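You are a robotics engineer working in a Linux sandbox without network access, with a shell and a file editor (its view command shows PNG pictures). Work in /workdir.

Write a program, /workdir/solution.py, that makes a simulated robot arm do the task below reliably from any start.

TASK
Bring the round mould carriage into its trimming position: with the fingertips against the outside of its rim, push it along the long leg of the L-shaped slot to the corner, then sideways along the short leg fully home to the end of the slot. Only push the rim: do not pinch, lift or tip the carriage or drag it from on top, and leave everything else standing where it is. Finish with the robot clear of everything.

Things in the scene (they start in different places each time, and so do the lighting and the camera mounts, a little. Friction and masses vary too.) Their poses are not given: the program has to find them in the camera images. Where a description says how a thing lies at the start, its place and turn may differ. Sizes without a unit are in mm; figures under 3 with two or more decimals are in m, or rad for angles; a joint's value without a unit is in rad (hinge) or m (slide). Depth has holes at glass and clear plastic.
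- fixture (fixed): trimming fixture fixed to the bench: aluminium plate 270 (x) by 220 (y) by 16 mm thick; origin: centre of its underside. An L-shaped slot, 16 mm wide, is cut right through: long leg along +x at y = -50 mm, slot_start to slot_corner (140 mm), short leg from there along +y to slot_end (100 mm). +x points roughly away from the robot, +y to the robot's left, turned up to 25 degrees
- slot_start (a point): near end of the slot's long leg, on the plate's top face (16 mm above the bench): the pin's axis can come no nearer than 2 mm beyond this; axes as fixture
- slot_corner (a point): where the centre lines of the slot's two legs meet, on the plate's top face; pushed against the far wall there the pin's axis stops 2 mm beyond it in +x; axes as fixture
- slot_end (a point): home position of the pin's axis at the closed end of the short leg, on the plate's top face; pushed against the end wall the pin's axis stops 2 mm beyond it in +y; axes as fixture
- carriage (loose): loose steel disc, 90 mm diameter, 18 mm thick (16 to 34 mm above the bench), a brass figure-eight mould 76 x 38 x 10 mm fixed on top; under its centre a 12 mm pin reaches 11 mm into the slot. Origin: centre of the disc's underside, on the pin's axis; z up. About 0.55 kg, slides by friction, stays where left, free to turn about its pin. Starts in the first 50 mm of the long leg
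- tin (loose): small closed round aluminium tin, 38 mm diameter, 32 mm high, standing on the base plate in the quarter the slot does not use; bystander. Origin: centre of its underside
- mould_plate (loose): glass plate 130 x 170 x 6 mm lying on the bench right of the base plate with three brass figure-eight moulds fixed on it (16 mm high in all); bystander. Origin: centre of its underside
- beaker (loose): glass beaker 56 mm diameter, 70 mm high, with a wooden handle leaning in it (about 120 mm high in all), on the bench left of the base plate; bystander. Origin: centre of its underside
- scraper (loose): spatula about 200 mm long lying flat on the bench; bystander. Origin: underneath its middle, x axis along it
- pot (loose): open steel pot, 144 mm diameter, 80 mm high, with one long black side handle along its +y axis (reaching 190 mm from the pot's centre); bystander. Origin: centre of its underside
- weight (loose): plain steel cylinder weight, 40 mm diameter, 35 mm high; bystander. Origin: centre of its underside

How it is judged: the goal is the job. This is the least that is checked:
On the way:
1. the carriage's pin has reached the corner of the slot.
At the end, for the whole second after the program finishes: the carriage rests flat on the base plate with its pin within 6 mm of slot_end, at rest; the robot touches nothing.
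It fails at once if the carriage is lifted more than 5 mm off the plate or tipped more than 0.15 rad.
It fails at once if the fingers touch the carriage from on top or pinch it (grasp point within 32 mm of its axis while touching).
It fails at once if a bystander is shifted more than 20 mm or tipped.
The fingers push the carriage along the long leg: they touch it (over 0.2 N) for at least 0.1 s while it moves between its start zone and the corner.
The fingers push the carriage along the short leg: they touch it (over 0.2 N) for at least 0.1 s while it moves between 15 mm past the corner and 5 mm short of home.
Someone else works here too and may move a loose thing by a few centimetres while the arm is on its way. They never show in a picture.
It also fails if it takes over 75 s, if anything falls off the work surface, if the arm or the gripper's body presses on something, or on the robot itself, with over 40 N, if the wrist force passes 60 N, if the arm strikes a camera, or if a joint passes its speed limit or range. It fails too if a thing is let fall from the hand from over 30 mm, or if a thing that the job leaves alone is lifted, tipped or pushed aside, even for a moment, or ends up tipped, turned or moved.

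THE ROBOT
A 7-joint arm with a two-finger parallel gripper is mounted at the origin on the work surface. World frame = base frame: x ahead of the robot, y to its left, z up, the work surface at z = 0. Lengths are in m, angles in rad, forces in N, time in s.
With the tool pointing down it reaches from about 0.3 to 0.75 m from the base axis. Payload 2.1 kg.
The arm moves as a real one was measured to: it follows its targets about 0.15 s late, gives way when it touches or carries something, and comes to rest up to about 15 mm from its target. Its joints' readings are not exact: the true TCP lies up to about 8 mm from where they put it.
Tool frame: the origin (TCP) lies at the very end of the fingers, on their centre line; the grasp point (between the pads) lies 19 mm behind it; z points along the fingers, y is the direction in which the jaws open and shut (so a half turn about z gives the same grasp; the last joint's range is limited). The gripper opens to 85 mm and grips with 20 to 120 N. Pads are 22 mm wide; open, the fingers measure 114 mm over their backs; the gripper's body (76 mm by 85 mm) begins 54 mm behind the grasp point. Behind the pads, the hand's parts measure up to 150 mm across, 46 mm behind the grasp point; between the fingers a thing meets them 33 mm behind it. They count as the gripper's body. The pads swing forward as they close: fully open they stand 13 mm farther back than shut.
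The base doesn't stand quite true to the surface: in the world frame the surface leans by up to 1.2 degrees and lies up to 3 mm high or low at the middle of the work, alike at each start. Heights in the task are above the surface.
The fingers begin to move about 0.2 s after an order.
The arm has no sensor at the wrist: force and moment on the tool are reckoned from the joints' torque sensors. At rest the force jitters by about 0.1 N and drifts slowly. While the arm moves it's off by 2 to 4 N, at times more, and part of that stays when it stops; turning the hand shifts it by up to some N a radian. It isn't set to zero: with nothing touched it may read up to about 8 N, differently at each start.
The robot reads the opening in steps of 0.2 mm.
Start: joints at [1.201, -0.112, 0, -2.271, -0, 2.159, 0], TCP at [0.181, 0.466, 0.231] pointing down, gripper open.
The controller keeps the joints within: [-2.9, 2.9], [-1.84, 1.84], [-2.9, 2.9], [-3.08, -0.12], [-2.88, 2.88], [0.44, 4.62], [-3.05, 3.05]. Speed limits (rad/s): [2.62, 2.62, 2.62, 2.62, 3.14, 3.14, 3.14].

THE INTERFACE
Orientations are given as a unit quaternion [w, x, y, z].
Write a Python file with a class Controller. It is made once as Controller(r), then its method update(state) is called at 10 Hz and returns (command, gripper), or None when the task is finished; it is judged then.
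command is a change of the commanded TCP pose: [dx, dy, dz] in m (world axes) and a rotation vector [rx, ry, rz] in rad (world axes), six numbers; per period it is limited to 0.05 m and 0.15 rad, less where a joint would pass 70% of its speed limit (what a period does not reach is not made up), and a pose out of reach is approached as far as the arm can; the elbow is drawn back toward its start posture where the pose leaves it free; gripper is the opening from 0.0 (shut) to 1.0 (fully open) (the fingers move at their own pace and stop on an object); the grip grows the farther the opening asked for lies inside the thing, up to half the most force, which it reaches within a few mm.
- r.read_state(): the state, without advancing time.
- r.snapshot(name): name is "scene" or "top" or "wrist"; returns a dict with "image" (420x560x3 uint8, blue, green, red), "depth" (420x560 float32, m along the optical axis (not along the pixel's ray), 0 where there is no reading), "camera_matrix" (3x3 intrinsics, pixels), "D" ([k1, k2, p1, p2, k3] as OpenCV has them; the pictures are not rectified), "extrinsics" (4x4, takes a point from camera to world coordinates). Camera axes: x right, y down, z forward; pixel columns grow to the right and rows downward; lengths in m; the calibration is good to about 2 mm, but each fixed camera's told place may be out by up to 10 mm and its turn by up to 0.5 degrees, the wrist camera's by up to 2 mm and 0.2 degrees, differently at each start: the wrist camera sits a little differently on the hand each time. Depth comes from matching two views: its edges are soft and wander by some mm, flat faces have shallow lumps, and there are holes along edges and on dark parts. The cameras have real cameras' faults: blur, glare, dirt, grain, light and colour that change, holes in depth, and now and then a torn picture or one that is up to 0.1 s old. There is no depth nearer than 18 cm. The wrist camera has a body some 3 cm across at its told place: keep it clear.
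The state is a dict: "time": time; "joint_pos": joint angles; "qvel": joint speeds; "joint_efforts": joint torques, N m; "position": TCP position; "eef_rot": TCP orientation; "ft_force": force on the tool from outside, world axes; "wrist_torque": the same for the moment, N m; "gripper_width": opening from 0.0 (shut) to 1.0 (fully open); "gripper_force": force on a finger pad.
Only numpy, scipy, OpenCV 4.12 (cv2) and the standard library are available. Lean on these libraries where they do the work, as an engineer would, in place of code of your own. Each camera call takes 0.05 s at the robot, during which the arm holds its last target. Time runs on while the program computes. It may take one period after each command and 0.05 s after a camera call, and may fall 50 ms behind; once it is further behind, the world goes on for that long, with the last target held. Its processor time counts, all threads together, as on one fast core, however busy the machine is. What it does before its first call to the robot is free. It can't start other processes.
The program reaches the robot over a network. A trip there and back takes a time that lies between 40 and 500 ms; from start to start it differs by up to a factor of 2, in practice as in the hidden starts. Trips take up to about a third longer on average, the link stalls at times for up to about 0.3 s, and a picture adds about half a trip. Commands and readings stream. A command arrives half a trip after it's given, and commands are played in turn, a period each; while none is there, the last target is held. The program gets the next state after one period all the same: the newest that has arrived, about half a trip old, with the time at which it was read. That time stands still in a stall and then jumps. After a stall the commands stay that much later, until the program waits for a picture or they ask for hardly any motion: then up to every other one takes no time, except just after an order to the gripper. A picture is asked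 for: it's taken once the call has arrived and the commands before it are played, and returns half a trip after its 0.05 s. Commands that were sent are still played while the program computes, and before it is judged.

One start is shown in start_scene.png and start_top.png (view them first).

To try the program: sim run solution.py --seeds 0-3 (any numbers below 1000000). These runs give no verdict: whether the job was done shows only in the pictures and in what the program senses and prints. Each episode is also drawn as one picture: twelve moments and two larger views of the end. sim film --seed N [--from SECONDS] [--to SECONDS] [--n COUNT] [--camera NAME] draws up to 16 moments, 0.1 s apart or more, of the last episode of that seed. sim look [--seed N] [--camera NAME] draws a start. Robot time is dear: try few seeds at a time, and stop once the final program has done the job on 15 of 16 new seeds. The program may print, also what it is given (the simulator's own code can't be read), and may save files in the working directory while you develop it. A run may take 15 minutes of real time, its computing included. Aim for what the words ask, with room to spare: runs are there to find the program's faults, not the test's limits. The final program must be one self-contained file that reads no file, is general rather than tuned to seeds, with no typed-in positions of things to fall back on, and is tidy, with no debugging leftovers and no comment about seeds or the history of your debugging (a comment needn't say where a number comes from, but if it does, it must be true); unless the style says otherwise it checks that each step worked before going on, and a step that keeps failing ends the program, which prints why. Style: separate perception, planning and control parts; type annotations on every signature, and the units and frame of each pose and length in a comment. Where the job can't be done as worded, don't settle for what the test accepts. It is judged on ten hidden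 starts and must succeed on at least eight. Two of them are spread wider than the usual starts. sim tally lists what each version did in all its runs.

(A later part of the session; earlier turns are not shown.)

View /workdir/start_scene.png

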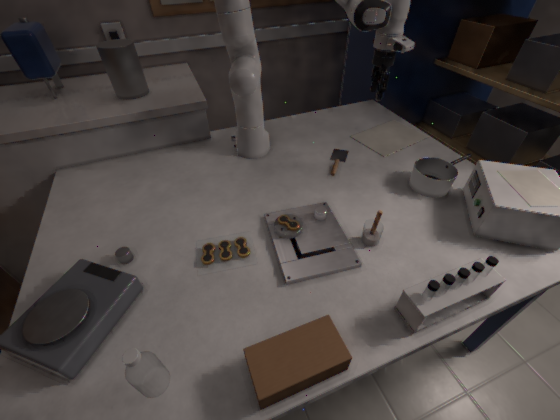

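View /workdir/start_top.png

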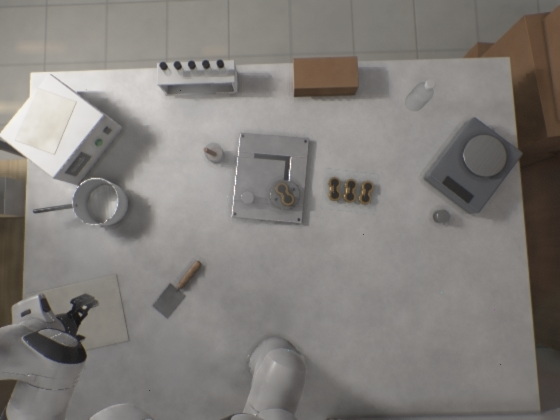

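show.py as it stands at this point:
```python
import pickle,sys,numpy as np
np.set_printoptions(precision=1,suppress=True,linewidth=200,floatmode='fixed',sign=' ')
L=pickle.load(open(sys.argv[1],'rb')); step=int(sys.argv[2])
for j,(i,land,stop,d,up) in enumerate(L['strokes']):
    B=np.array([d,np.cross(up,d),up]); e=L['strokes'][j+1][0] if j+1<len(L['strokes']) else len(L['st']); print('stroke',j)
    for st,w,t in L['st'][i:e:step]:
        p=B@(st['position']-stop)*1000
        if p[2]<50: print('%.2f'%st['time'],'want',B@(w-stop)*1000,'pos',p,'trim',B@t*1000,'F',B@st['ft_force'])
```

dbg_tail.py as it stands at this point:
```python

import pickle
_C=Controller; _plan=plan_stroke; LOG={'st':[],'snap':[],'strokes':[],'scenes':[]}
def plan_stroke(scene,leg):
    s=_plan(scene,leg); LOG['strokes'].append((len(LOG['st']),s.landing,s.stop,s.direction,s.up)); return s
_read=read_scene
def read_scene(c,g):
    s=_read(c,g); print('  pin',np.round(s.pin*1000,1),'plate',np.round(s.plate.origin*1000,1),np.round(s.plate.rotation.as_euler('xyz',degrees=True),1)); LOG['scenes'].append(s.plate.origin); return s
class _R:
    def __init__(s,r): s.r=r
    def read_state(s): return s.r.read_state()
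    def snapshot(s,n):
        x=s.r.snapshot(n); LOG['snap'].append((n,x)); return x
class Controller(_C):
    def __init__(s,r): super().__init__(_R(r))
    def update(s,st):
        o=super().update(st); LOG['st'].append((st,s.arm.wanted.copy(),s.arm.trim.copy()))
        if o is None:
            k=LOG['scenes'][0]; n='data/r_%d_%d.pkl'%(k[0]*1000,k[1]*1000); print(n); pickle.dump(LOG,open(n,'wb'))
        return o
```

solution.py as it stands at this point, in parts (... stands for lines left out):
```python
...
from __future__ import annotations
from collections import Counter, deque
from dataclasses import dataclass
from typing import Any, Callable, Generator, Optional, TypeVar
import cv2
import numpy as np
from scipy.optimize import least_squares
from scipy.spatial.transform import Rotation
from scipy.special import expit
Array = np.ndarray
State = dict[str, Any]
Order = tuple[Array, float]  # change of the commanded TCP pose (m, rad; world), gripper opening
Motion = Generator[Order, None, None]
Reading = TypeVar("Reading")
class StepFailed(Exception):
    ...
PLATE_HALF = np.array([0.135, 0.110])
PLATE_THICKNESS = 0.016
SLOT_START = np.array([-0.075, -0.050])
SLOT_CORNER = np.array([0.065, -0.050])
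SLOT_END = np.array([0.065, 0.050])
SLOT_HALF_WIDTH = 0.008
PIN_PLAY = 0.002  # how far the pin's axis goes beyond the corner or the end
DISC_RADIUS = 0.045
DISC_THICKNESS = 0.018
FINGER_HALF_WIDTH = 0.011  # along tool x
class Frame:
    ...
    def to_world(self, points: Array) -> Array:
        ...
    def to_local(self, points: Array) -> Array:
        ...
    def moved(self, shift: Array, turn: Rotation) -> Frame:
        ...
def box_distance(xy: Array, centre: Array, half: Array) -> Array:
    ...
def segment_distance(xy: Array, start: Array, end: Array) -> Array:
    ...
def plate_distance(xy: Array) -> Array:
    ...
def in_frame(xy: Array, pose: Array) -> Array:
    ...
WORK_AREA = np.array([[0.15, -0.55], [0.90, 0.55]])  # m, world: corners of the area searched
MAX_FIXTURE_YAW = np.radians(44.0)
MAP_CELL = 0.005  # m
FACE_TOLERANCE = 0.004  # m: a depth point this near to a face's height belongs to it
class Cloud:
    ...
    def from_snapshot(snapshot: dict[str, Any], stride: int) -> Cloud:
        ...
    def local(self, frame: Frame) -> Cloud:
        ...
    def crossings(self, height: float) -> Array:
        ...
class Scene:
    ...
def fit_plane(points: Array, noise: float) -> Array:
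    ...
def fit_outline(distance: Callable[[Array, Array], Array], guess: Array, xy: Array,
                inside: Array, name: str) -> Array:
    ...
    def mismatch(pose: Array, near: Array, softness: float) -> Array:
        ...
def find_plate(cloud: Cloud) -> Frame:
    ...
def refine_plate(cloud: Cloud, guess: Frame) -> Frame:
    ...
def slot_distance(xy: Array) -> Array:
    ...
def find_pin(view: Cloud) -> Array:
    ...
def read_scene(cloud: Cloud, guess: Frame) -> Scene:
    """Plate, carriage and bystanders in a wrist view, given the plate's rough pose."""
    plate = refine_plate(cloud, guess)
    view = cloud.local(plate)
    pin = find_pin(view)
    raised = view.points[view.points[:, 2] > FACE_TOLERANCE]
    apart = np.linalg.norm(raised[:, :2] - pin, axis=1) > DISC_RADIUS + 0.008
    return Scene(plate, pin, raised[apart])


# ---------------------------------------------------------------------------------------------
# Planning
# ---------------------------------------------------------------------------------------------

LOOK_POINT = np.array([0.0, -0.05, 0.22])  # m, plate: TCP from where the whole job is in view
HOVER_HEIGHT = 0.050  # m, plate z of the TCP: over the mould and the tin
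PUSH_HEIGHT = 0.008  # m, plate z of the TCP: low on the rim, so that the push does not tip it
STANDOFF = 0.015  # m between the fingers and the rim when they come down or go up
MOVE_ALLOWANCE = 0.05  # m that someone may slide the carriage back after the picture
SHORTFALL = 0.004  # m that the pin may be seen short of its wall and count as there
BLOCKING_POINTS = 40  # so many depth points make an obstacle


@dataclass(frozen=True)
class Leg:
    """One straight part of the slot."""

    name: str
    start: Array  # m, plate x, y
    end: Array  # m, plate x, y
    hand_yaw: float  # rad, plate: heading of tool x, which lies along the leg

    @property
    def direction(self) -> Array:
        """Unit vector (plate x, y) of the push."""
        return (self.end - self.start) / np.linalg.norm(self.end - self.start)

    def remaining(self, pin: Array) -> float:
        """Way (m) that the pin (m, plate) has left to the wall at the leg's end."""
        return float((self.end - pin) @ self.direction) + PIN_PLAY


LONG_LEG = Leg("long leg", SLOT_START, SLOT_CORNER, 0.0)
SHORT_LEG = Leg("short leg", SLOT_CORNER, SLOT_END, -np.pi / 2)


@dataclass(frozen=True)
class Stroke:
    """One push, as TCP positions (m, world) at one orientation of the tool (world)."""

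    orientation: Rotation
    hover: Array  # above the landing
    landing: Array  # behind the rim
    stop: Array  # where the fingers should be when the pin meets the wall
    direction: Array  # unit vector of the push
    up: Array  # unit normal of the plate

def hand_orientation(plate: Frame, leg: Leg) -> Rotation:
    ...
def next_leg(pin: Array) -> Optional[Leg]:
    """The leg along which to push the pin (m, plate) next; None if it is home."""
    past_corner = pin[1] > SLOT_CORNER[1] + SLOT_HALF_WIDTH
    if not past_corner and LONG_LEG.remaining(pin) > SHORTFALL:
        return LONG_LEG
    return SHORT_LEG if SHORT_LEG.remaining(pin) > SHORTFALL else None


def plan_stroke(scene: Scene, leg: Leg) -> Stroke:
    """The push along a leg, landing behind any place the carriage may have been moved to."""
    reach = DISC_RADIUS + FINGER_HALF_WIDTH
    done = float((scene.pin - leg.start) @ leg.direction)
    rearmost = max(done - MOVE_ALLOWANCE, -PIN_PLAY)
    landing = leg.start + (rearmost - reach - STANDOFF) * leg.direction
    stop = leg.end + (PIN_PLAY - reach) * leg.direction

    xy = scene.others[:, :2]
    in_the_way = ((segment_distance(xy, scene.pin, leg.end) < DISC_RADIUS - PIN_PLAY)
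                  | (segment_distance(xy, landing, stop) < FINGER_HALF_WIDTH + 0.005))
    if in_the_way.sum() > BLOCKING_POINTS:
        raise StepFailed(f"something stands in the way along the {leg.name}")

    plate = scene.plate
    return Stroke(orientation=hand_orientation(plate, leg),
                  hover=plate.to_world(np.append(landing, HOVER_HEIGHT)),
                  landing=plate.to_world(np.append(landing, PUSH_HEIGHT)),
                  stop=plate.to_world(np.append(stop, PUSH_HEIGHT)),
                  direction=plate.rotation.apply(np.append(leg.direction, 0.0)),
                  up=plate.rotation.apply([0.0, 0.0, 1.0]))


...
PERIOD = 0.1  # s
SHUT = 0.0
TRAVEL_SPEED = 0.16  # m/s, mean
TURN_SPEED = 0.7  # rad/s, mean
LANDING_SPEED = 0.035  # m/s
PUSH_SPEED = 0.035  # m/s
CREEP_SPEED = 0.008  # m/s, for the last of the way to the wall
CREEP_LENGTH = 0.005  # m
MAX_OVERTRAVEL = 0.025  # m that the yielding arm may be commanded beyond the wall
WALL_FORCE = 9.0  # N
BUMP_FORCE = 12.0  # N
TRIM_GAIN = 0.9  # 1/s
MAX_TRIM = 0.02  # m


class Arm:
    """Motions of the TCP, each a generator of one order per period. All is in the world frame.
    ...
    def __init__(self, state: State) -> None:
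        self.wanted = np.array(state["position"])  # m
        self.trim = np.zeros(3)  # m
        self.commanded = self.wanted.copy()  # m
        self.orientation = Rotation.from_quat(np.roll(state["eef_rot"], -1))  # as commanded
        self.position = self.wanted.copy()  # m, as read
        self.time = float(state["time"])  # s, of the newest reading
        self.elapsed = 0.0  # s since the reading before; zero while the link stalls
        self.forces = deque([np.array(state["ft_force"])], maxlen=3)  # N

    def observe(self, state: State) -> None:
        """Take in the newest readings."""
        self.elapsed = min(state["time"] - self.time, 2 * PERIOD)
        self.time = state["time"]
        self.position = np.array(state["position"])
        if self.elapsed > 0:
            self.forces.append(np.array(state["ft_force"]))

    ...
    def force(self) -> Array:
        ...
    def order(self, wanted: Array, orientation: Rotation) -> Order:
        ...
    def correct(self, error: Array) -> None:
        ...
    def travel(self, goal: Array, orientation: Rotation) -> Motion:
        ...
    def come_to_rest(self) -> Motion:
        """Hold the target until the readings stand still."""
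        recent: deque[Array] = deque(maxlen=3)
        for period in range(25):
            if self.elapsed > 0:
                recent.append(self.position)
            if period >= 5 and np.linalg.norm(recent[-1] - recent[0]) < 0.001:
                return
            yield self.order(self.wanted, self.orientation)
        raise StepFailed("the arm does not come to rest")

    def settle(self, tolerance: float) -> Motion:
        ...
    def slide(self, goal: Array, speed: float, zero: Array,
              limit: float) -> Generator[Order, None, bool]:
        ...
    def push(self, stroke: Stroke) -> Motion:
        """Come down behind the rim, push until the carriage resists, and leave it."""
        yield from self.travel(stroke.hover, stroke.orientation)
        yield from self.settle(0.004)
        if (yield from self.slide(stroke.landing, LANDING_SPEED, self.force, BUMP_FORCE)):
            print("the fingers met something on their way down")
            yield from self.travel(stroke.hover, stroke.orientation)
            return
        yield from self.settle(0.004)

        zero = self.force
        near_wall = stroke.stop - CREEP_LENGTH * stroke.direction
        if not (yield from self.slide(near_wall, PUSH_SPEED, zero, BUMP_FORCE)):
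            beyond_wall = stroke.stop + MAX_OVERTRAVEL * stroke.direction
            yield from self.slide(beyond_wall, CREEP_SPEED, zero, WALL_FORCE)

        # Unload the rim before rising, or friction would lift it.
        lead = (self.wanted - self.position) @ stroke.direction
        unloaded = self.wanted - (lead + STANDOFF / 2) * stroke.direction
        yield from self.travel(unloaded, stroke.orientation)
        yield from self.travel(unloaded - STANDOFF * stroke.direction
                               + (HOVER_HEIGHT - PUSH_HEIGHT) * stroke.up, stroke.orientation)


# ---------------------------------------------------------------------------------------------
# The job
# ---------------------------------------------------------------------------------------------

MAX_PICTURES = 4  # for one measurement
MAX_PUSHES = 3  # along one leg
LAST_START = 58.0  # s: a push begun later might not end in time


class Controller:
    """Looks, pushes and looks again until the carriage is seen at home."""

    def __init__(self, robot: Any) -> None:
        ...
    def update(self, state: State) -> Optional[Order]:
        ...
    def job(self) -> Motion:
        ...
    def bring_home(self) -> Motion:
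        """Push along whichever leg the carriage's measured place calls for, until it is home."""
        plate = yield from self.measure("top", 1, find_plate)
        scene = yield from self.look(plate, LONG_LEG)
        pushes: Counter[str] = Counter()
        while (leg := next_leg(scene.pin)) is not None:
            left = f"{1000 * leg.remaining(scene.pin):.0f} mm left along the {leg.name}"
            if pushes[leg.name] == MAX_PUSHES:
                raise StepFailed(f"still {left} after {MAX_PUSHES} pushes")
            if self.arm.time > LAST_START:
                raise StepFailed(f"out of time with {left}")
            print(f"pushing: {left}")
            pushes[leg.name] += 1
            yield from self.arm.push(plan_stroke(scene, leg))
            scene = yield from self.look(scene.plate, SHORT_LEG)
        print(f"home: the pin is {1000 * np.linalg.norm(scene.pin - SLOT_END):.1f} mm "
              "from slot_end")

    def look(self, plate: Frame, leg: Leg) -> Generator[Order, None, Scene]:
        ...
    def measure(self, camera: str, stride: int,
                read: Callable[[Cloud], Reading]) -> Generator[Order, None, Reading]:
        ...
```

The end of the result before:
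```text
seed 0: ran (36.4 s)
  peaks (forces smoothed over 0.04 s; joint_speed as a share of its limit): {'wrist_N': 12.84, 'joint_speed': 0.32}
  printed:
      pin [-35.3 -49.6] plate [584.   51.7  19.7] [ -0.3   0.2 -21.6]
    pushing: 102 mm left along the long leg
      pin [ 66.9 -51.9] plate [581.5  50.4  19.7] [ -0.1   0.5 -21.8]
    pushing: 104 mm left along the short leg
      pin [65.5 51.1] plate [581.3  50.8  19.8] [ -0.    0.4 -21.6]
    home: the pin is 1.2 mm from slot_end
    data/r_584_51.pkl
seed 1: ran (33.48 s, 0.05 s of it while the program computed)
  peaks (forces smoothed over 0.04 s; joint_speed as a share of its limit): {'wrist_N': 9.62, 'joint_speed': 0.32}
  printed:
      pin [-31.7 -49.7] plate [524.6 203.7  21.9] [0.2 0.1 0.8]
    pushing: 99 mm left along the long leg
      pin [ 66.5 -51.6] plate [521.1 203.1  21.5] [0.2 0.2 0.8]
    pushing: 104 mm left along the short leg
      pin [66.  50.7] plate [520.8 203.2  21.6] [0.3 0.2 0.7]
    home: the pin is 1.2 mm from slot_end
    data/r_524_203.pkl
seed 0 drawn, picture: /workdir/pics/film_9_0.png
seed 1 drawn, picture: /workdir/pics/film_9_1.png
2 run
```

```bash
cd /workdir; python3 show.py data/r_584_51.pkl 2; python3 show.py data/r_524_203.pkl 2
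```

View /workdir/pics/film_9_0.png

```text
stroke 0
6.77 want [-159.0   -0.0   42.0] pos [-152.1   -0.4   49.7] trim [ 0.0  0.0  0.0] F [ 9.4 -3.3 -7.4]
6.97 want [-159.0   -0.0   42.0] pos [-161.9   -0.8   40.4] trim [ 0.0  0.0  0.0] F [ 9.3 -2.7 -5.7]
7.17 want [-159.0   -0.0   38.5] pos [-161.3   -0.4   40.3] trim [ 0.2  0.0  0.0] F [ 9.4 -2.3 -5.2]
7.38 want [-159.0   -0.0   31.5] pos [-161.2   -0.4   40.3] trim [ 0.6  0.1  0.0] F [ 9.8 -2.1 -5.7]
7.58 want [-159.0   -0.0   24.5] pos [-161.2   -0.3   40.3] trim [ 1.0  0.2  0.0] F [10.0 -2.0 -5.8]
7.76 want [-159.0   -0.0   17.5] pos [-161.5   -0.7   38.8] trim [ 1.4  0.3  0.0] F [10.7 -1.2 -5.8]
7.97 want [-159.0   -0.0   10.5] pos [-161.9   -1.4   31.3] trim [ 2.0  0.5  0.0] F [11.0 -2.8 -5.5]
8.15 want [-159.0   -0.0    3.5] pos [-161.6   -1.6   24.3] trim [ 2.4  0.8  0.0] F [11.0 -1.9 -5.2]
8.37 want [-159.0   -0.0    0.0] pos [-161.2   -1.8   16.8] trim [ 2.6  1.0  0.0] F [10.8 -3.8 -4.4]
8.55 want [-159.0   -0.0    0.0] pos [-161.1   -2.0   10.6] trim [ 2.6  1.0  0.0] F [10.4 -2.1 -5.0]
8.77 want [-159.0   -0.0    0.0] pos [-161.1   -2.1    3.1] trim [ 2.6  1.0  0.0] F [11.0 -2.7 -6.1]
8.97 want [-159.0   -0.0    0.0] pos [-161.1   -2.1    0.4] trim [ 2.6  1.0  0.0] F [10.6 -2.8 -5.2]
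9.17 want [-152.2    0.0    0.0] pos [-160.9   -1.9    0.5] trim [ 2.6  1.3 -0.1] F [10.2 -3.2 -5.4]
9.38 want [-145.3   -0.0    0.0] pos [-161.0   -1.9    0.5] trim [ 2.6  1.7 -0.2] F [10.3 -3.1 -5.3]
9.57 want [-138.5   -0.0    0.0] pos [-159.0   -1.7    1.4] trim [ 2.6  2.0 -0.4] F [ 9.4 -3.4 -5.6]
9.78 want [-131.6    0.0    0.0] pos [-151.3   -1.2    3.1] trim [ 2.6  2.2 -0.9] F [10.6 -4.9 -5.7]
9.97 want [-124.8    0.0    0.0] pos [-144.0   -0.4    2.4] trim [ 2.6  2.3 -1.3] F [10.5 -5.3 -4.0]
10.15 want [-117.9    0.0    0.0] pos [-137.5    0.4    1.7] trim [ 2.6  2.3 -1.6] F [10.8 -1.9 -4.3]
10.36 want [-111.1   -0.0    0.0] pos [-129.7    1.1    1.0] trim [ 2.6  2.1 -1.9] F [10.7 -4.1 -4.5]
10.57 want [-104.2    0.0    0.0] pos [-122.0    1.6    0.4] trim [ 2.6  1.8 -2.0] F [10.0 -2.8 -5.4]
10.76 want [-97.4   0.0   0.0] pos [-114.6    1.8   -0.1] trim [ 2.6  1.5 -2.0] F [ 9.5 -3.1 -4.5]
10.97 want [-90.6   0.0   0.0] pos [-106.5    1.8   -0.5] trim [ 2.6  1.2 -1.9] F [10.0 -2.5 -5.8]
11.17 want [-83.7   0.0   0.0] pos [-101.0    1.7   -0.6] trim [ 2.6  0.8 -1.8] F [ 8.4 -3.7 -6.8]
11.35 want [-76.9  -0.0   0.0] pos [-94.7   1.2  -0.7] trim [ 2.6  0.6 -1.7] F [ 7.2 -3.4 -6.9]
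11.57 want [-70.0   0.0   0.0] pos [-87.1   0.7  -0.7] trim [ 2.6  0.5 -1.5] F [ 8.9 -2.4 -6.7]
11.77 want [-63.2   0.0   0.0] pos [-80.4   0.4  -0.8] trim [ 2.6  0.4 -1.4] F [ 9.6 -3.0 -5.9]
11.96 want [-56.3  -0.0   0.0] pos [-73.8   0.1  -0.8] trim [ 2.6  0.4 -1.2] F [11.1 -1.9 -6.8]
12.16 want [-49.5  -0.0  -0.0] pos [-67.0  -0.1  -0.9] trim [ 2.6  0.4 -1.1] F [10.2 -2.7 -6.5]
12.37 want [-42.6   0.0   0.0] pos [-59.9  -0.3  -0.9] trim [ 2.6  0.4 -0.9] F [ 8.1 -2.3 -5.2]
12.56 want [-35.8   0.0   0.0] pos [-53.4  -0.4  -1.0] trim [ 2.6  0.5 -0.7] F [ 9.5 -2.1 -6.5]
12.75 want [-29.0  -0.0  -0.0] pos [-46.8  -0.4  -1.0] trim [ 2.6  0.5 -0.6] F [ 9.3 -1.8 -5.9]
12.97 want [-22.1   0.0   0.0] pos [-39.1  -0.3  -0.8] trim [ 2.6  0.6 -0.4] F [11.1 -3.5 -6.0]
13.18 want [-15.3   0.0   0.0] pos [-32.3  -0.3  -0.6] trim [ 2.6  0.7 -0.3] F [ 9.6 -2.7 -5.8]
13.38 want [-8.4 -0.0 -0.0] pos [-25.4  -0.3  -0.5] trim [ 2.6  0.7 -0.2] F [ 8.4 -3.9 -6.2]
13.57 want [-4.2  0.0  0.0] pos [-18.9  -0.2  -0.3] trim [ 2.6  0.8 -0.1] F [ 7.9 -3.4 -6.3]
13.77 want [-2.6  0.0  0.0] pos [-12.1  -0.2  -0.2] trim [ 2.6  0.8 -0.1] F [10.4 -3.1 -7.6]
13.97 want [-1.1  0.0  0.0] pos [-5.1 -0.2 -0.2] trim [ 2.6  0.8 -0.1] F [ 7.6 -2.9 -5.1]
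14.18 want [ 0.5  0.0  0.0] pos [-3.9 -0.0 -0.3] trim [ 2.6  0.8  0.0] F [ 6.5 -2.6 -4.1]
14.36 want [ 2.1  0.0 -0.0] pos [-3.9 -0.0 -0.2] trim [ 2.6  0.8  0.0] F [ 6.2 -2.7 -5.2]
14.57 want [ 3.7 -0.0  0.0] pos [-3.8 -0.0 -0.2] trim [ 2.6  0.8  0.1] F [ 5.3 -3.2 -4.6]
14.77 want [ 5.3  0.0  0.0] pos [-3.8 -0.0 -0.2] trim [ 2.6  0.9  0.1] F [ 4.5 -3.0 -4.8]
14.97 want [ 6.8  0.0  0.0] pos [-3.7 -0.1 -0.1] trim [ 2.6  0.9  0.1] F [ 3.9 -3.1 -4.5]
15.18 want [ 8.4  0.0  0.0] pos [-3.7 -0.1 -0.1] trim [ 2.6  0.9  0.2] F [ 2.7 -3.5 -4.0]
15.38 want [ 10.0   0.0   0.0] pos [-3.6 -0.1 -0.0] trim [ 2.6  0.9  0.2] F [ 2.1 -3.8 -4.0]
15.57 want [ 11.6   0.0   0.0] pos [-3.5 -0.1  0.0] trim [ 2.6  0.9  0.2] F [ 1.3 -4.0 -3.9]
15.77 want [ 5.7  0.0  0.0] pos [-3.5 -0.1  0.0] trim [ 2.6  0.9  0.2] F [ 1.0 -3.3 -3.8]
15.97 want [-5.2  0.0  0.0] pos [-3.4 -0.1  0.1] trim [ 2.6  0.9  0.2] F [-0.4 -2.9 -3.5]
16.16 want [-11.0   0.0   0.0] pos [-3.5 -0.1  0.1] trim [ 2.6  0.9  0.2] F [ 0.0 -3.3 -3.4]
16.38 want [-14.9   0.0  10.9] pos [-4.0  0.6 -0.0] trim [ 2.6  0.9  0.2] F [ 5.4 -3.9 -3.7]
16.57 want [-22.1   0.0  31.1] pos [-5.9  0.7 -1.2] trim [ 2.6  0.9  0.2] F [10.5 -2.8 -5.9]
16.77 want [-26.0   0.0  42.0] pos [-8.3  1.4 -2.4] trim [ 2.6  0.9  0.2] F [ 9.9 -2.6 -7.8]
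16.98 want [-25.7   0.0  45.6] pos [-6.8  4.1 10.6] trim [ 2.6  0.9  0.2] F [10.8 -4.2 -7.1]
17.18 want [-24.8   0.0  55.6] pos [-11.2   5.4  32.3] trim [ 2.6  0.9  0.2] F [10.3 -3.1 -6.0]
17.36 want [-23.5   0.0  70.7] pos [-16.2   4.0  41.4] trim [ 2.6  0.9  0.2] F [11.0 -4.0 -6.3]
17.57 want [-21.8   0.0  89.4] pos [-16.6   3.8  43.1] trim [ 2.6  0.9  0.2] F [10.9 -4.9 -9.1]
stroke 1
21.83 want [-119.0   -0.0   42.0] pos [-122.2    7.7   45.6] trim [ 0.9 -2.6  0.2] F [-12.5  -3.6  -4.5]
22.02 want [-119.0   -0.0   42.0] pos [-123.8    3.5   40.2] trim [ 0.9 -2.6  0.2] F [-13.1  -2.9  -4.9]
22.15 want [-119.0   -0.0   42.0] pos [-122.3    2.4   41.2] trim [ 0.9 -2.6  0.2] F [-12.9  -3.1  -5.1]
22.42 want [-119.0   -0.0   38.8] pos [-121.9    2.3   41.3] trim [ 1.4 -3.0  0.2] F [-12.7  -2.9  -5.5]
22.62 want [-119.0   -0.0   32.3] pos [-121.7    2.4   41.2] trim [ 1.9 -3.5  0.2] F [-12.9  -3.2  -5.8]
22.82 want [-119.0    0.0   25.8] pos [-121.3    2.5   41.1] trim [ 2.4 -3.9  0.2] F [-12.3  -3.3  -5.9]
23.02 want [-119.0   -0.0   19.4] pos [-120.8    2.9   40.4] trim [ 2.7 -4.4  0.2] F [-13.5  -3.7  -4.7]
23.23 want [-119.0   -0.0   12.9] pos [-120.2    3.8   33.9] trim [ 2.9 -5.1  0.2] F [-12.8  -2.2  -4.6]
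23.39 want [-119.0    0.0    6.5] pos [-119.9    3.7   27.4] trim [ 3.1 -5.6  0.2] F [-13.1  -2.9  -5.5]
23.62 want [-119.0    0.0    0.0] pos [-119.4    3.5   20.2] trim [ 3.2 -6.4  0.2] F [-14.2  -3.8  -5.9]
23.81 want [-119.0    0.0    0.0] pos [-119.2    3.2   14.6] trim [ 3.2 -6.4  0.2] F [-13.8  -3.8  -5.2]
24.02 want [-119.0    0.0    0.0] pos [-118.9    2.5    7.5] trim [ 3.2 -6.4  0.2] F [-12.9  -4.1  -6.8]
24.06 want [-119.0    0.0    0.0] pos [-118.9    2.3    6.4] trim [ 3.2 -6.4  0.2] F [-13.4  -4.3  -7.4]
24.43 want [-119.0    0.0    0.0] pos [-118.3    0.7    0.2] trim [ 3.2 -6.4  0.2] F [-14.1  -5.1  -4.6]
24.63 want [-115.5    0.0    0.0] pos [-118.1    0.2    0.6] trim [ 3.2 -6.4  0.1] F [-13.5  -3.8  -5.1]
24.82 want [-108.6    0.0    0.0] pos [-117.9    0.2    0.6] trim [ 3.2 -6.4  0.0] F [-13.4  -3.4  -5.1]
25.02 want [-101.7   -0.0    0.0] pos [-117.8    0.3    0.6] trim [ 3.2 -6.5 -0.1] F [-13.7  -3.5  -5.2]
25.21 want [-94.8   0.0   0.0] pos [-116.7    0.4    0.6] trim [ 3.2 -6.5 -0.2] F [-14.0  -2.9  -6.0]
25.43 want [-87.9  -0.0   0.0] pos [-108.5    0.6    1.4] trim [ 3.2 -6.7 -0.4] F [-12.9  -4.2  -5.0]
25.62 want [-81.0   0.0   0.0] pos [-102.6    0.2    1.2] trim [ 3.2 -6.7 -0.6] F [-14.9  -3.8  -4.2]
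25.82 want [-74.1  -0.0   0.0] pos [-97.2  -0.5   1.2] trim [ 3.2 -6.7 -0.9] F [-14.9  -3.5  -3.8]
26.03 want [-67.2  -0.0   0.0] pos [-88.9  -0.9   1.1] trim [ 3.2 -6.5 -1.1] F [-13.8  -3.8  -2.5]
26.19 want [-60.3   0.0   0.0] pos [-83.3  -1.4   1.1] trim [ 3.2 -6.3 -1.2] F [-15.5  -3.8  -4.0]
26.42 want [-53.4  -0.0   0.0] pos [-75.7  -2.0   1.1] trim [ 3.2 -5.9 -1.5] F [-16.5  -2.7  -4.7]
26.63 want [-46.5   0.0   0.0] pos [-68.1  -2.4   0.9] trim [ 3.2 -5.5 -1.7] F [-16.3  -3.2  -5.4]
26.82 want [-39.5  -0.0   0.0] pos [-61.3  -2.6   0.6] trim [ 3.2 -5.0 -1.8] F [-16.5  -4.5  -4.4]
26.92 want [-32.6  -0.0   0.0] pos [-58.1  -2.7   0.5] trim [ 3.2 -4.8 -1.8] F [-16.2  -3.8  -5.1]
27.22 want [-25.7   0.0  -0.0] pos [-47.6  -2.7   0.1] trim [ 3.2 -4.1 -1.9] F [-13.3  -3.8  -5.0]
27.43 want [-18.8  -0.0   0.0] pos [-40.8  -2.7  -0.2] trim [ 3.2 -3.6 -1.8] F [-13.9  -5.1  -4.4]
27.62 want [-11.9   0.0  -0.0] pos [-34.3  -2.9  -0.3] trim [ 3.2 -3.1 -1.8] F [-14.3  -2.9  -4.6]
27.83 want [-5.0 -0.0  0.0] pos [-26.6  -2.7  -0.5] trim [ 3.2 -2.5 -1.7] F [-14.7  -2.6  -5.2]
28.02 want [-3.4 -0.0 -0.0] pos [-19.8  -2.6  -0.7] trim [ 3.2 -2.1 -1.6] F [-15.0  -3.0  -4.2]
28.23 want [-1.8 -0.0  0.0] pos [-12.9  -2.2  -0.7] trim [ 3.2 -1.7 -1.5] F [-15.3  -3.2  -5.3]
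28.42 want [-0.3 -0.0  0.0] pos [-6.3 -1.7 -0.6] trim [ 3.2 -1.4 -1.4] F [-14.3  -4.3  -4.5]
28.42 want [ 1.3 -0.0  0.0] pos [-6.3 -1.7 -0.6] trim [ 3.2 -1.4 -1.4] F [-14.3  -4.3  -4.5]
28.82 want [ 2.9 -0.0 -0.0] pos [-1.5 -1.2 -0.8] trim [ 3.2 -1.0 -1.2] F [-13.7  -4.9  -5.3]
29.03 want [ 4.5 -0.0  0.0] pos [-0.0 -0.9 -0.8] trim [ 3.2 -0.8 -1.0] F [-14.3  -4.7  -4.8]
29.22 want [ 6.1 -0.0  0.0] pos [ 1.5 -0.6 -0.8] trim [ 3.2 -0.7 -0.9] F [-14.8  -4.6  -5.2]
29.43 want [ 7.6 -0.0  0.0] pos [ 1.8 -0.5 -0.8] trim [ 3.2 -0.6 -0.7] F [-16.1  -5.0  -5.5]
29.63 want [ 9.2  0.0 -0.0] pos [ 1.9 -0.5 -0.7] trim [ 3.2 -0.6 -0.6] F [-17.3  -5.1  -5.7]
29.82 want [ 10.8   0.0   0.0] pos [ 2.0 -0.4 -0.7] trim [ 3.2 -0.5 -0.5] F [-17.7  -5.1  -5.5]
30.02 want [ 12.4   0.0   0.0] pos [ 2.1 -0.2 -0.7] trim [ 3.2 -0.4 -0.4] F [-18.7  -5.1  -5.3]
30.15 want [13.9  0.0 -0.0] pos [ 2.2 -0.1 -0.6] trim [ 3.2 -0.4 -0.3] F [-19.3  -5.2  -5.0]
30.43 want [15.5  0.0 -0.0] pos [ 2.3  0.3 -0.6] trim [ 3.2 -0.5 -0.1] F [-20.4  -5.7  -5.0]
30.63 want [ 17.1   0.0   0.0] pos [ 2.4  0.5 -0.6] trim [ 3.2 -0.6 -0.0] F [-21.4  -5.7  -4.9]
30.83 want [ 18.7   0.0   0.0] pos [ 2.4  0.7 -0.5] trim [ 3.2 -0.7  0.1] F [-22.2  -5.7  -4.1]
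31.01 want [20.3  0.0 -0.0] pos [ 2.5  0.8 -0.5] trim [ 3.2 -0.8  0.1] F [-23.3  -5.7  -4.1]
31.23 want [ 13.7   0.0   0.0] pos [ 2.6  0.8 -0.5] trim [ 3.2 -0.8  0.1] F [-24.2  -5.8  -4.1]
31.43 want [ 1.6  0.0 -0.0] pos [ 2.6  0.8 -0.4] trim [ 3.2 -0.8  0.1] F [-25.1  -5.8  -4.2]
31.63 want [-5.0  0.0  0.0] pos [ 2.7  0.8 -0.4] trim [ 3.2 -0.8  0.1] F [-26.1  -5.4  -3.7]
31.82 want [-8.9  0.0 10.9] pos [ 2.5  0.8 -0.4] trim [ 3.2 -0.8  0.1] F [-24.0  -4.9  -3.7]
32.03 want [-16.1   0.0  31.1] pos [ 1.8  0.5 -0.4] trim [ 3.2 -0.8  0.1] F [-16.1  -5.0  -4.9]
32.23 want [-20.0   0.0  42.0] pos [ 0.3 -0.2 -0.4] trim [ 3.2 -0.8  0.1] F [-12.6  -4.2  -5.2]
32.42 want [-21.9   4.8  54.6] pos [-3.5 -1.9 -0.3] trim [ 3.2 -0.8  0.1] F [-11.3  -3.8  -5.5]
32.62 want [-26.7  16.9  86.1] pos [-5.9 -7.6  9.7] trim [ 3.2 -0.8  0.1] F [-14.9  -3.7  -5.7]
32.83 want [-33.0  32.5 127.0] pos [-12.1 -11.1  33.2] trim [ 3.2 -0.8  0.1] F [-13.6  -2.3  -4.6]
33.02 want [-39.3  48.1 167.9] pos [-15.4  -8.1  42.2] trim [ 3.2 -0.8  0.1] F [-12.9  -2.5  -4.7]
stroke 0
5.76 want [-159.0   -0.0   42.0] pos [-156.4   -1.3   47.2] trim [ 0.0  0.0  0.0] F [-5.5 -4.4 -0.3]
5.97 want [-159.0   -0.0   42.0] pos [-161.9   -2.2   41.2] trim [ 0.0  0.0  0.0] F [-7.3 -3.2 -0.9]
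6.16 want [-159.0   -0.0   35.0] pos [-161.0   -2.2   41.5] trim [ 0.4  0.4  0.0] F [-7.0 -3.4 -1.0]
6.37 want [-159.0   -0.0   28.0] pos [-161.0   -2.1   41.5] trim [ 0.8  0.8  0.0] F [-7.5 -3.3 -1.1]
6.56 want [-159.0   -0.0   21.0] pos [-161.1   -1.9   40.5] trim [ 1.1  1.1  0.0] F [-6.1 -2.5 -0.9]
6.77 want [-159.0   -0.0   14.0] pos [-161.6   -1.7   33.5] trim [ 1.6  1.4  0.0] F [-6.1 -3.8 -0.0]
6.96 want [-159.0   -0.0    7.0] pos [-161.5   -1.4   25.8] trim [ 2.0  1.7  0.0] F [-4.4 -2.7 -0.2]
7.17 want [-159.0   -0.0    0.0] pos [-161.4   -1.2   18.5] trim [ 2.5  1.9  0.0] F [-6.1 -3.9 -1.2]
7.35 want [-159.0   -0.0    0.0] pos [-161.4   -1.0   12.3] trim [ 2.5  1.9  0.0] F [-6.7 -4.5 -0.2]
7.57 want [-159.0   -0.0    0.0] pos [-161.5   -1.0    4.7] trim [ 2.5  1.9  0.0] F [-7.2 -3.4 -0.1]
7.77 want [-159.0   -0.0    0.0] pos [-161.7   -1.1    0.5] trim [ 2.5  1.9  0.0] F [-5.2 -3.7  0.1]
7.97 want [-155.5   -0.0    0.0] pos [-161.1   -0.9    0.8] trim [ 2.5  2.0 -0.1] F [-4.9 -4.4  0.2]
8.17 want [-148.5   -0.0    0.0] pos [-161.1   -0.8    0.8] trim [ 2.5  2.2 -0.2] F [-4.9 -4.3  0.4]
8.36 want [-141.5   -0.0    0.0] pos [-160.3   -0.7    1.1] trim [ 2.5  2.3 -0.4] F [-5.8 -5.0  0.0]
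8.53 want [-134.5   -0.0    0.0] pos [-154.2   -0.4    3.0] trim [ 2.5  2.4 -0.8] F [-7.3 -3.5 -0.8]
8.77 want [-127.5   -0.0    0.0] pos [-145.2   -0.1    2.6] trim [ 2.5  2.4 -1.4] F [-6.5 -2.6 -1.2]
8.97 want [-120.5    0.0    0.0] pos [-137.5    0.4    1.7] trim [ 2.5  2.4 -1.8] F [-7.8 -3.3 -1.8]
9.16 want [-113.5   -0.0    0.0] pos [-130.2    0.8    1.1] trim [ 2.5  2.2 -2.0] F [-6.4 -5.3 -0.2]
9.34 want [-106.5   -0.0   -0.0] pos [-123.2    1.0    0.5] trim [ 2.5  2.1 -2.1] F [-7.1 -2.6 -0.6]
9.56 want [-99.5  -0.0   0.0] pos [-114.7    1.0    0.0] trim [ 2.5  1.9 -2.1] F [-6.5 -3.3 -0.8]
9.76 want [-92.5  -0.0   0.0] pos [-106.8    1.0   -0.3] trim [ 2.5  1.7 -2.1] F [-7.1 -3.0 -0.1]
9.97 want [-85.5   0.0  -0.0] pos [-100.4    0.9   -0.7] trim [ 2.5  1.5 -1.9] F [-9.5 -4.3 -2.0]
10.16 want [-78.5  -0.0   0.0] pos [-94.5   0.6  -0.7] trim [ 2.5  1.4 -1.8] F [-7.6 -4.7 -0.7]
10.36 want [-71.5  -0.0   0.0] pos [-87.3   0.2  -0.8] trim [ 2.5  1.4 -1.7] F [-7.2 -4.2 -1.4]
10.56 want [-64.5  -0.0  -0.0] pos [-80.3  -0.0  -0.8] trim [ 2.5  1.4 -1.5] F [-7.4 -2.7 -1.2]
10.76 want [-57.5  -0.0   0.0] pos [-73.4  -0.2  -0.9] trim [ 2.5  1.4 -1.4] F [-6.9 -4.3 -2.1]
10.96 want [-50.5   0.0  -0.0] pos [-66.4  -0.3  -0.9] trim [ 2.5  1.4 -1.2] F [-6.9 -3.5 -2.5]
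11.15 want [-43.5  -0.0  -0.0] pos [-59.8  -0.3  -1.0] trim [ 2.5  1.5 -1.1] F [-6.7 -3.8 -3.2]
11.36 want [-36.5  -0.0   0.0] pos [-52.5  -0.4  -1.1] trim [ 2.5  1.6 -0.9] F [-6.7 -4.2 -3.1]
11.56 want [-29.5  -0.0  -0.0] pos [-45.6  -0.4  -1.1] trim [ 2.5  1.6 -0.7] F [-7.0 -3.8 -2.4]
11.77 want [-22.5  -0.0  -0.0] pos [-38.3  -0.3  -1.0] trim [ 2.5  1.7 -0.5] F [-7.4 -3.5 -4.2]
11.97 want [-15.5  -0.0   0.0] pos [-31.3  -0.3  -0.8] trim [ 2.5  1.8 -0.3] F [-7.1 -4.9 -2.7]
12.16 want [-8.5  0.0 -0.0] pos [-24.6  -0.2  -0.7] trim [ 2.5  1.8 -0.2] F [-6.8 -4.8 -2.6]
12.36 want [-4.2 -0.0 -0.0] pos [-17.6  -0.2  -0.5] trim [ 2.5  1.8 -0.1] F [-8.0 -4.5 -1.7]
12.56 want [-2.6 -0.0 -0.0] pos [-10.7  -0.2  -0.4] trim [ 2.5  1.9 -0.0] F [-8.0 -3.6 -0.4]
12.76 want [-1.1 -0.0 -0.0] pos [-4.2 -0.1 -0.4] trim [ 2.5  1.9  0.1] F [-9.4 -2.7  0.1]
12.96 want [ 0.5 -0.0 -0.0] pos [-3.9 -0.1 -0.4] trim [ 2.5  1.9  0.1] F [-10.0  -3.1  -0.0]
13.15 want [ 2.1 -0.0 -0.0] pos [-3.9 -0.1 -0.4] trim [ 2.5  1.9  0.2] F [-10.7  -3.5  -0.1]
13.35 want [ 3.7 -0.0 -0.0] pos [-3.9 -0.1 -0.3] trim [ 2.5  1.9  0.3] F [-11.3  -3.3   0.5]
13.55 want [ 5.3 -0.0 -0.0] pos [-3.8 -0.1 -0.3] trim [ 2.5  2.0  0.3] F [-11.8  -3.0   1.0]
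13.76 want [ 6.8 -0.0 -0.0] pos [-3.7 -0.1 -0.2] trim [ 2.5  2.0  0.4] F [-12.8  -2.9   0.8]
13.96 want [ 8.4 -0.0 -0.0] pos [-3.7 -0.1 -0.2] trim [ 2.5  2.0  0.4] F [-13.7  -2.7   0.5]
14.16 want [10.0  0.0 -0.0] pos [-3.6 -0.1 -0.2] trim [ 2.5  2.0  0.4] F [-14.4  -2.6   1.1]
14.35 want [ 4.5  0.0 -0.0] pos [-3.6 -0.1 -0.1] trim [ 2.5  2.0  0.4] F [-15.3  -2.7   1.3]
14.57 want [-5.6  0.0 -0.0] pos [-3.5 -0.1 -0.1] trim [ 2.5  2.0  0.4] F [-16.4  -2.6   1.2]
14.76 want [-11.1   0.0  -0.0] pos [-3.6 -0.1 -0.1] trim [ 2.5  2.0  0.4] F [-15.2  -2.9   1.1]
14.95 want [-15.0   0.0  10.9] pos [-4.1  0.4 -0.3] trim [ 2.5  2.0  0.4] F [-10.1  -2.6   1.9]
15.16 want [-22.2   0.0  31.1] pos [-6.8  0.9 -1.9] trim [ 2.5  2.0  0.4] F [-7.2 -3.8 -0.7]
15.35 want [-26.1   0.0  42.0] pos [-7.7  1.5 -0.9] trim [ 2.5  2.0  0.4] F [-5.7 -4.1 -2.5]
15.53 want [-25.8   0.0  45.6] pos [-6.3  3.4 13.4] trim [ 2.5  2.0  0.4] F [-5.9 -3.4 -3.0]
15.74 want [-24.9   0.0  55.6] pos [-12.0   3.9  35.1] trim [ 2.5  2.0  0.4] F [-7.5 -2.6 -1.6]
15.97 want [-23.6   0.0  70.7] pos [-16.7   2.8  41.8] trim [ 2.5  2.0  0.4] F [-8.1 -3.3 -2.4]
16.14 want [-21.9   0.0  89.4] pos [-16.5   2.9  43.5] trim [ 2.5  2.0  0.4] F [-7.0 -4.8 -2.6]
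stroke 1
20.26 want [-119.0   -0.0   42.0] pos [-120.6    6.6   42.9] trim [ 2.0 -2.5  0.4] F [ 3.6  8.2 -3.1]
20.46 want [-119.0   -0.0   42.0] pos [-120.9    3.3   40.9] trim [ 2.0 -2.5  0.4] F [ 4.2  7.4 -3.0]
20.66 want [-119.0   -0.0   42.0] pos [-120.1    2.5   41.6] trim [ 2.0 -2.5  0.4] F [ 3.0  7.3 -1.6]
20.84 want [-119.0   -0.0   35.0] pos [-119.9    2.6   41.5] trim [ 2.2 -2.9  0.4] F [ 2.8  7.6 -1.2]
21.05 want [-119.0   -0.0   28.0] pos [-119.7    2.6   41.5] trim [ 2.3 -3.4  0.4] F [ 2.7  7.6 -1.4]
21.25 want [-119.0   -0.0   21.0] pos [-119.4    3.3   39.9] trim [ 2.4 -3.9  0.4] F [ 3.1  7.3 -1.4]
21.46 want [-119.0   -0.0   14.0] pos [-119.2    3.8   32.0] trim [ 2.5 -4.6  0.4] F [ 4.8  8.3 -0.0]
21.66 want [-119.0   -0.0    7.0] pos [-119.1    3.7   24.1] trim [ 2.5 -5.3  0.4] F [ 4.2  7.8 -0.4]
21.86 want [-119.0   -0.0    0.0] pos [-119.0    3.5   17.6] trim [ 2.5 -5.9  0.4] F [ 5.6  7.7  0.1]
22.06 want [-119.0   -0.0    0.0] pos [-118.9    3.2   10.8] trim [ 2.5 -5.9  0.4] F [ 4.5  7.5 -1.3]
22.25 want [-119.0   -0.0    0.0] pos [-118.8    2.6    4.1] trim [ 2.5 -5.9  0.4] F [ 3.8  7.5 -0.3]
22.45 want [-119.0   -0.0    0.0] pos [-118.7    1.6    0.2] trim [ 2.5 -5.9  0.4] F [ 4.4  8.1 -0.7]
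22.64 want [-119.0   -0.0    0.0] pos [-118.4    0.6    0.9] trim [ 2.5 -5.9  0.4] F [ 5.1  8.5  0.0]
22.86 want [-112.1   -0.0    0.0] pos [-118.2    0.6    0.9] trim [ 2.5 -6.1  0.3] F [ 5.1  8.1  0.1]
23.02 want [-105.2   -0.0    0.0] pos [-118.1    0.6    0.8] trim [ 2.5 -6.1  0.2] F [ 5.4  8.3  0.3]
23.26 want [-98.3  -0.0   0.0] pos [-113.8    0.8    1.0] trim [ 2.5 -6.3 -0.0] F [ 4.3  7.0 -0.7]
23.46 want [-91.4  -0.0   0.0] pos [-106.3    0.8    1.5] trim [ 2.5 -6.4 -0.3] F [ 4.3  7.2 -1.0]
23.66 want [-84.5  -0.0   0.0] pos [-101.0    0.5    1.4] trim [ 2.5 -6.5 -0.5] F [ 2.7  7.7 -0.6]
23.84 want [-77.5  -0.0   0.0] pos [-95.9  -0.0   1.4] trim [ 2.5 -6.6 -0.8] F [ 1.4  6.3 -0.3]
24.05 want [-70.6  -0.0   0.0] pos [-87.6  -0.4   1.4] trim [ 2.5 -6.5 -1.0] F [ 2.1  8.5 -1.8]
24.26 want [-63.7  -0.0   0.0] pos [-80.5  -0.9   1.4] trim [ 2.5 -6.4 -1.3] F [ 2.7  9.1  1.0]
24.45 want [-56.8  -0.0   0.0] pos [-73.9  -1.2   1.4] trim [ 2.5 -6.2 -1.5] F [ 2.7  9.0  0.0]
24.66 want [-49.9  -0.0   0.0] pos [-66.4  -1.4   1.2] trim [ 2.5 -5.9 -1.8] F [ 3.1  7.3 -0.2]
24.86 want [-43.0  -0.0  -0.0] pos [-59.4  -1.3   0.7] trim [ 2.5 -5.7 -1.9] F [ 1.4  7.8  0.7]
25.04 want [-36.1  -0.0   0.0] pos [-53.0  -1.4   0.5] trim [ 2.5 -5.4 -2.0] F [ 2.0  6.9 -0.1]
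25.25 want [-29.2  -0.0  -0.0] pos [-45.8  -1.5   0.4] trim [ 2.5 -5.2 -2.1] F [ 3.9  7.6  1.2]
25.45 want [-22.3  -0.0   0.0] pos [-38.8  -1.5   0.1] trim [ 2.5 -4.9 -2.1] F [ 2.8  7.5  0.1]
25.66 want [-15.4  -0.0  -0.0] pos [-31.6  -1.6  -0.1] trim [ 2.5 -4.6 -2.1] F [ 2.6  7.3 -0.3]
25.86 want [-8.5 -0.0 -0.0] pos [-24.6  -1.7  -0.0] trim [ 2.5 -4.3 -2.1] F [ 3.4  7.3 -0.3]
26.05 want [-4.2 -0.0 -0.0] pos [-17.9  -1.8  -0.1] trim [ 2.5 -4.0 -2.1] F [ 1.2  6.7 -0.5]
26.23 want [-2.6 -0.0 -0.0] pos [-11.8  -1.9  -0.2] trim [ 2.5 -3.7 -2.1] F [ 3.3  7.7 -1.0]
26.46 want [-1.1  0.0 -0.0] pos [-4.2 -1.9 -0.4] trim [ 2.5 -3.3 -2.0] F [ 2.0  7.9 -0.5]
26.66 want [ 0.5 -0.0 -0.0] pos [-3.0 -1.9 -0.9] trim [ 2.5 -3.0 -1.8] F [ 1.5  7.7 -0.8]
26.80 want [ 2.1 -0.0 -0.0] pos [-2.5 -1.8 -0.9] trim [ 2.5 -2.7 -1.7] F [ 1.1  7.6 -0.7]
27.04 want [ 3.7 -0.0  0.0] pos [-0.1 -1.4 -0.9] trim [ 2.5 -2.4 -1.5] F [ 2.0  7.5 -1.3]
27.26 want [ 5.3 -0.0  0.0] pos [ 1.1 -1.1 -0.8] trim [ 2.5 -2.2 -1.4] F [ 1.1  7.5 -1.8]
27.46 want [ 6.8  0.0 -0.0] pos [ 1.4 -1.1 -0.8] trim [ 2.5 -2.0 -1.2] F [ 0.1  7.8 -1.7]
27.64 want [ 8.4 -0.0 -0.0] pos [ 1.5 -1.1 -0.8] trim [ 2.5 -1.8 -1.1] F [-0.9  7.8 -1.5]
27.86 want [10.0 -0.0 -0.0] pos [ 1.6 -1.1 -0.8] trim [ 2.5 -1.6 -0.9] F [-1.8  7.7 -1.0]
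28.06 want [11.6 -0.0 -0.0] pos [ 1.7 -1.1 -0.8] trim [ 2.5 -1.4 -0.8] F [-2.9  7.5 -1.1]
28.26 want [13.2 -0.0 -0.0] pos [ 1.8 -1.0 -0.7] trim [ 2.5 -1.2 -0.7] F [-3.8  6.9 -1.7]
28.43 want [12.5  0.0 -0.0] pos [ 1.9 -1.0 -0.7] trim [ 2.5 -1.1 -0.6] F [-5.1  6.6 -1.7]
28.66 want [ 4.2  0.0 -0.0] pos [ 2.0 -0.7 -0.7] trim [ 2.5 -1.1 -0.6] F [-6.2  6.6 -2.0]
28.86 want [-4.1  0.0 -0.0] pos [ 2.1 -0.4 -0.6] trim [ 2.5 -1.1 -0.6] F [-6.3  6.7 -2.2]
29.05 want [-6.7  0.0  3.1] pos [ 1.8 -0.5 -0.6] trim [ 2.5 -1.1 -0.6] F [-2.4  7.1 -2.4]
29.23 want [-13.1   0.0  21.0] pos [ 1.2 -0.7 -0.7] trim [ 2.5 -1.1 -0.6] F [ 3.2  7.0 -3.1]
29.43 want [-19.5  -0.0  38.9] pos [-1.2 -1.4 -0.7] trim [ 2.5 -1.1 -0.6] F [ 3.9  7.6 -2.5]
29.66 want [-21.1   1.3  45.3] pos [-4.9 -3.6  1.2] trim [ 2.5 -1.1 -0.6] F [ 4.7  7.3 -2.5]
29.84 want [-24.6  10.2  68.6] pos [-10.2  -7.8  17.5] trim [ 2.5 -1.1 -0.6] F [ 5.0  7.6 -2.8]
30.05 want [-30.1  24.5 105.9] pos [-15.8  -8.8  38.8] trim [ 2.5 -1.1 -0.6] F [ 3.4  9.5  0.0]
30.25 want [-36.4  40.5 148.1] pos [-16.8  -6.4  44.5] trim [ 2.5 -1.1 -0.6] F [ 6.3  8.0 -3.0]
```

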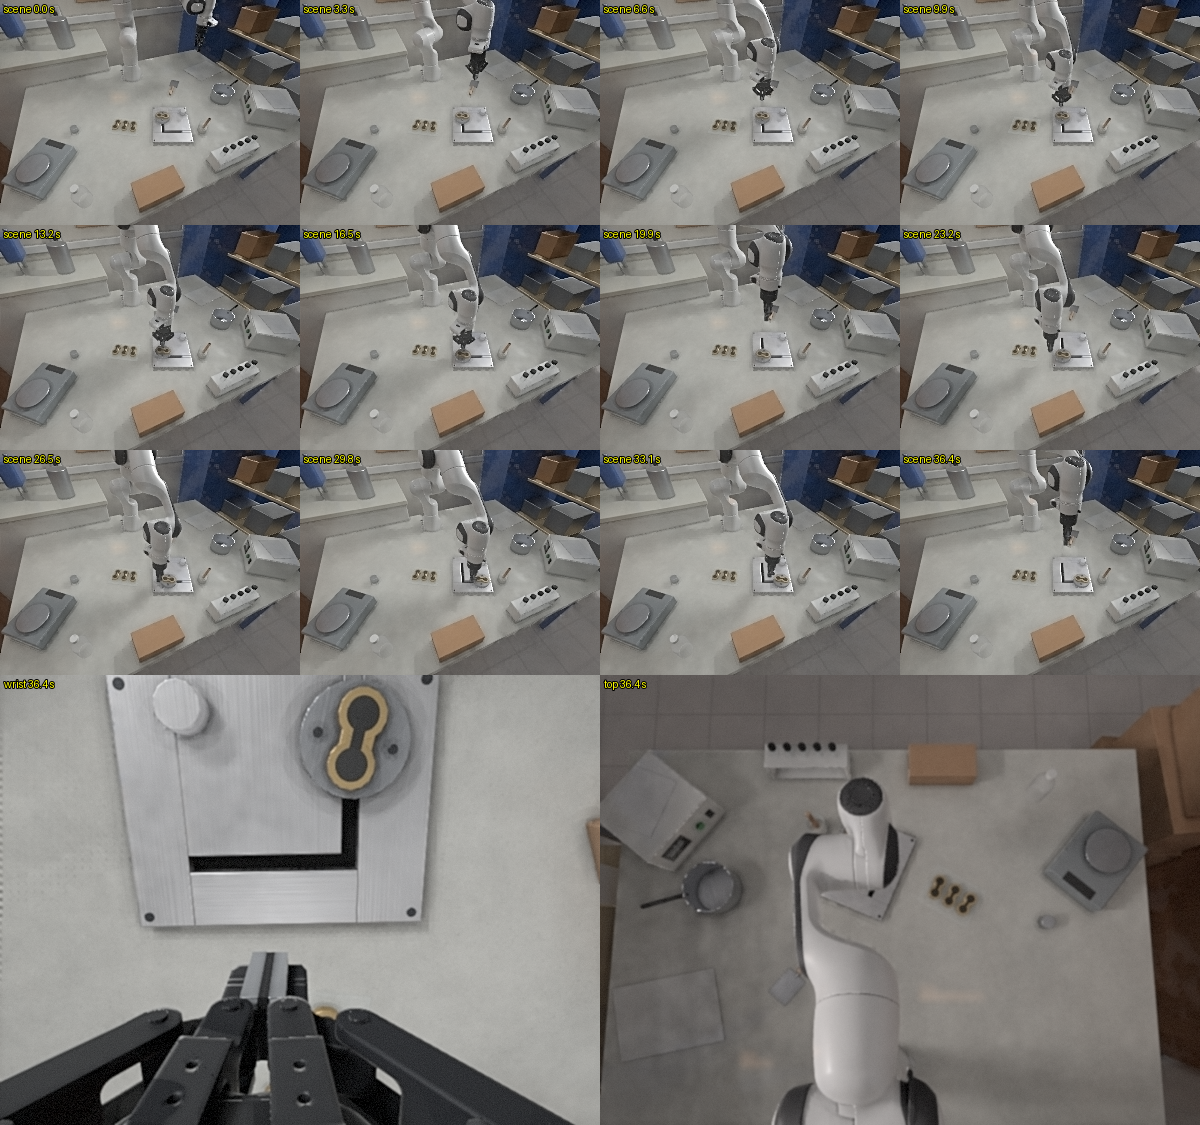

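```bash
cd /workdir; python3 - <<'E'
s=open('solution.py').read()
def rep(a,b):
    global s
    assert s.count(a)==1,a
    s=s.replace(a,b)
rep("""        unloaded = self.wanted - (lead + STANDOFF / 2) * stroke.direction
        yield from self.travel(unloaded, stroke.orientation)
        yield from self.travel(unloaded - STANDOFF * stroke.direction
                               + (HOVER_HEIGHT - PUSH_HEIGHT) * stroke.up, stroke.orientation)
""","""        clear = self.wanted - (lead + BACK_OFF) * stroke.direction
        yield from self.travel(clear, stroke.orientation)
        yield from self.come_to_rest()
        yield from self.travel(clear + stroke.hover - stroke.landing, stroke.orientation)
""")
rep("# Unload the rim before rising, or friction would lift it.","# Back away from the rim before rising, or friction would lift it.")
rep("    up: Array  # unit normal of the plate\n","")
rep("""np.append(leg.direction, 0.0)),
                  up=plate.rotation.apply([0.0, 0.0, 1.0]))""","np.append(leg.direction, 0.0)))")
rep("when they come down or go up","when they come down")
rep("WALL_FORCE = 9.0  # N\n","BACK_OFF = 0.025  # m from the rim before the fingers rise\nWALL_FORCE = 9.0  # N\n")
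rep("""            if period >= 5 and np.linalg.norm(recent[-1] - recent[0]) < 0.001:
                return
""","""                if period >= 5 and len(recent) == 3 and np.ptp(recent, axis=0).max() < 0.001:
                    return
""")
rep("for period in range(25)","for period in range(30)")
rep("""        self.time = float(state["time"])""","""        self.opening = float(state["gripper_width"])  # share of fully open
        self.time = float(state["time"])""")
rep("""        self.position = np.array(state["position"])
        if""","""        self.position = np.array(state["position"])
        self.opening = state["gripper_width"]
        if""")
rep("""        yield from self.travel(stroke.hover, stroke.orientation)
        yield from self.settle(0.004)
""","""        if self.opening > 0.05:
            raise StepFailed("the gripper has not shut")
        yield from self.travel(stroke.hover, stroke.orientation)
        yield from self.settle(0.004)
""")
rep("""            print(f"pushing: {left}")
            pushes[leg.name] += 1
            yield from self.arm.push(plan_stroke(scene, leg))
""","""            tries[leg.name] += 1
            stroke = plan_stroke(scene, leg)
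            if stroke is None:
                print(f"something stands in the way along the {leg.name}")
            else:
                print(f"pushing: {left}")
                yield from self.arm.push(stroke)
""")
rep("pushes: Counter","tries: Counter")
rep("if pushes[leg.name] == MAX_PUSHES","if tries[leg.name] == MAX_TRIES")
rep("{MAX_PUSHES} pushes","{MAX_TRIES} tries")
rep("MAX_PUSHES = 3","MAX_TRIES = 3")
rep("""leg: Leg) -> Stroke:
    \"\"\"The push along a leg, landing behind any place the carriage may have been moved to.\"\"\"""","""leg: Leg) -> Optional[Stroke]:
    \"\"\"The push along a leg; None if a bystander is in the way of the fingers or the carriage.

    The fingers land behind any place that the carriage may have been moved to since the picture.
    \"\"\"""")
rep("""        raise StepFailed(f"something stands in the way along the {leg.name}")
""","        return None\n")
rep("LAST_START = 58.0","LAST_START = 56.0")
open('solution.py','w').write(s)
E
sed -i 's/s.direction,s.up)); return s/s.direction,scene.plate.rotation.apply([0,0,1.]))) if s else 0; return s/' dbg_tail.py
cat solution.py > touch.py; cat >> touch.py <<'E'
def _bh(self):
    plate = yield from self.measure("top", 1, find_plate)
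    a=self.arm
    for leg in (LONG_LEG,SHORT_LEG):
        sc = yield from self.look(plate, leg); P=sc.plate
        yield from a.travel(P.to_world(np.array([.03,.015,.012])),a.orientation) if 0 else a.travel(P.to_world(np.array([.03,.015,.05])),a.orientation)
        yield from a.travel(P.to_world(np.array([.03,.015,.008])),a.orientation)
        yield from a.come_to_rest()
        hit=yield from a.slide(P.to_world(np.array([.03,.015,-.02])),.01,a.force,5.)
        print(leg.name,hit,'tip reading at touch, plate frame mm',P.to_local(a.position)*1000)
        yield from a.travel(P.to_world(np.array([.03,.015,.06])),a.orientation)
Controller.bring_home=_bh
E
sim run touch.py --seeds 4-5
```

```text
seed 4: ran (20.8 s, 0.06 s of it while the program computed)
  peaks (forces smoothed over 0.04 s; joint_speed as a share of its limit): {'wrist_N': 9.7, 'joint_speed': 0.3}
  printed:
    long leg True tip reading at touch, plate frame mm [26.86084639 14.7530659   0.15612167]
    short leg True tip reading at touch, plate frame mm [29.26004891 14.99231277  0.31957314]
seed 5: ran (19.05 s)
  peaks (forces smoothed over 0.04 s; joint_speed as a share of its limit): {'wrist_N': 8.62, 'joint_speed': 0.3}
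  printed:
    long leg True tip reading at touch, plate frame mm [26.84050443 14.57747617  0.49990277]
    short leg True tip reading at touch, plate frame mm [28.97575964 14.53168342  0.66887402]
seed 4 drawn, picture: /workdir/pics/film_11_4.png
seed 5 drawn, picture: /workdir/pics/film_11_5.png
2 run
```

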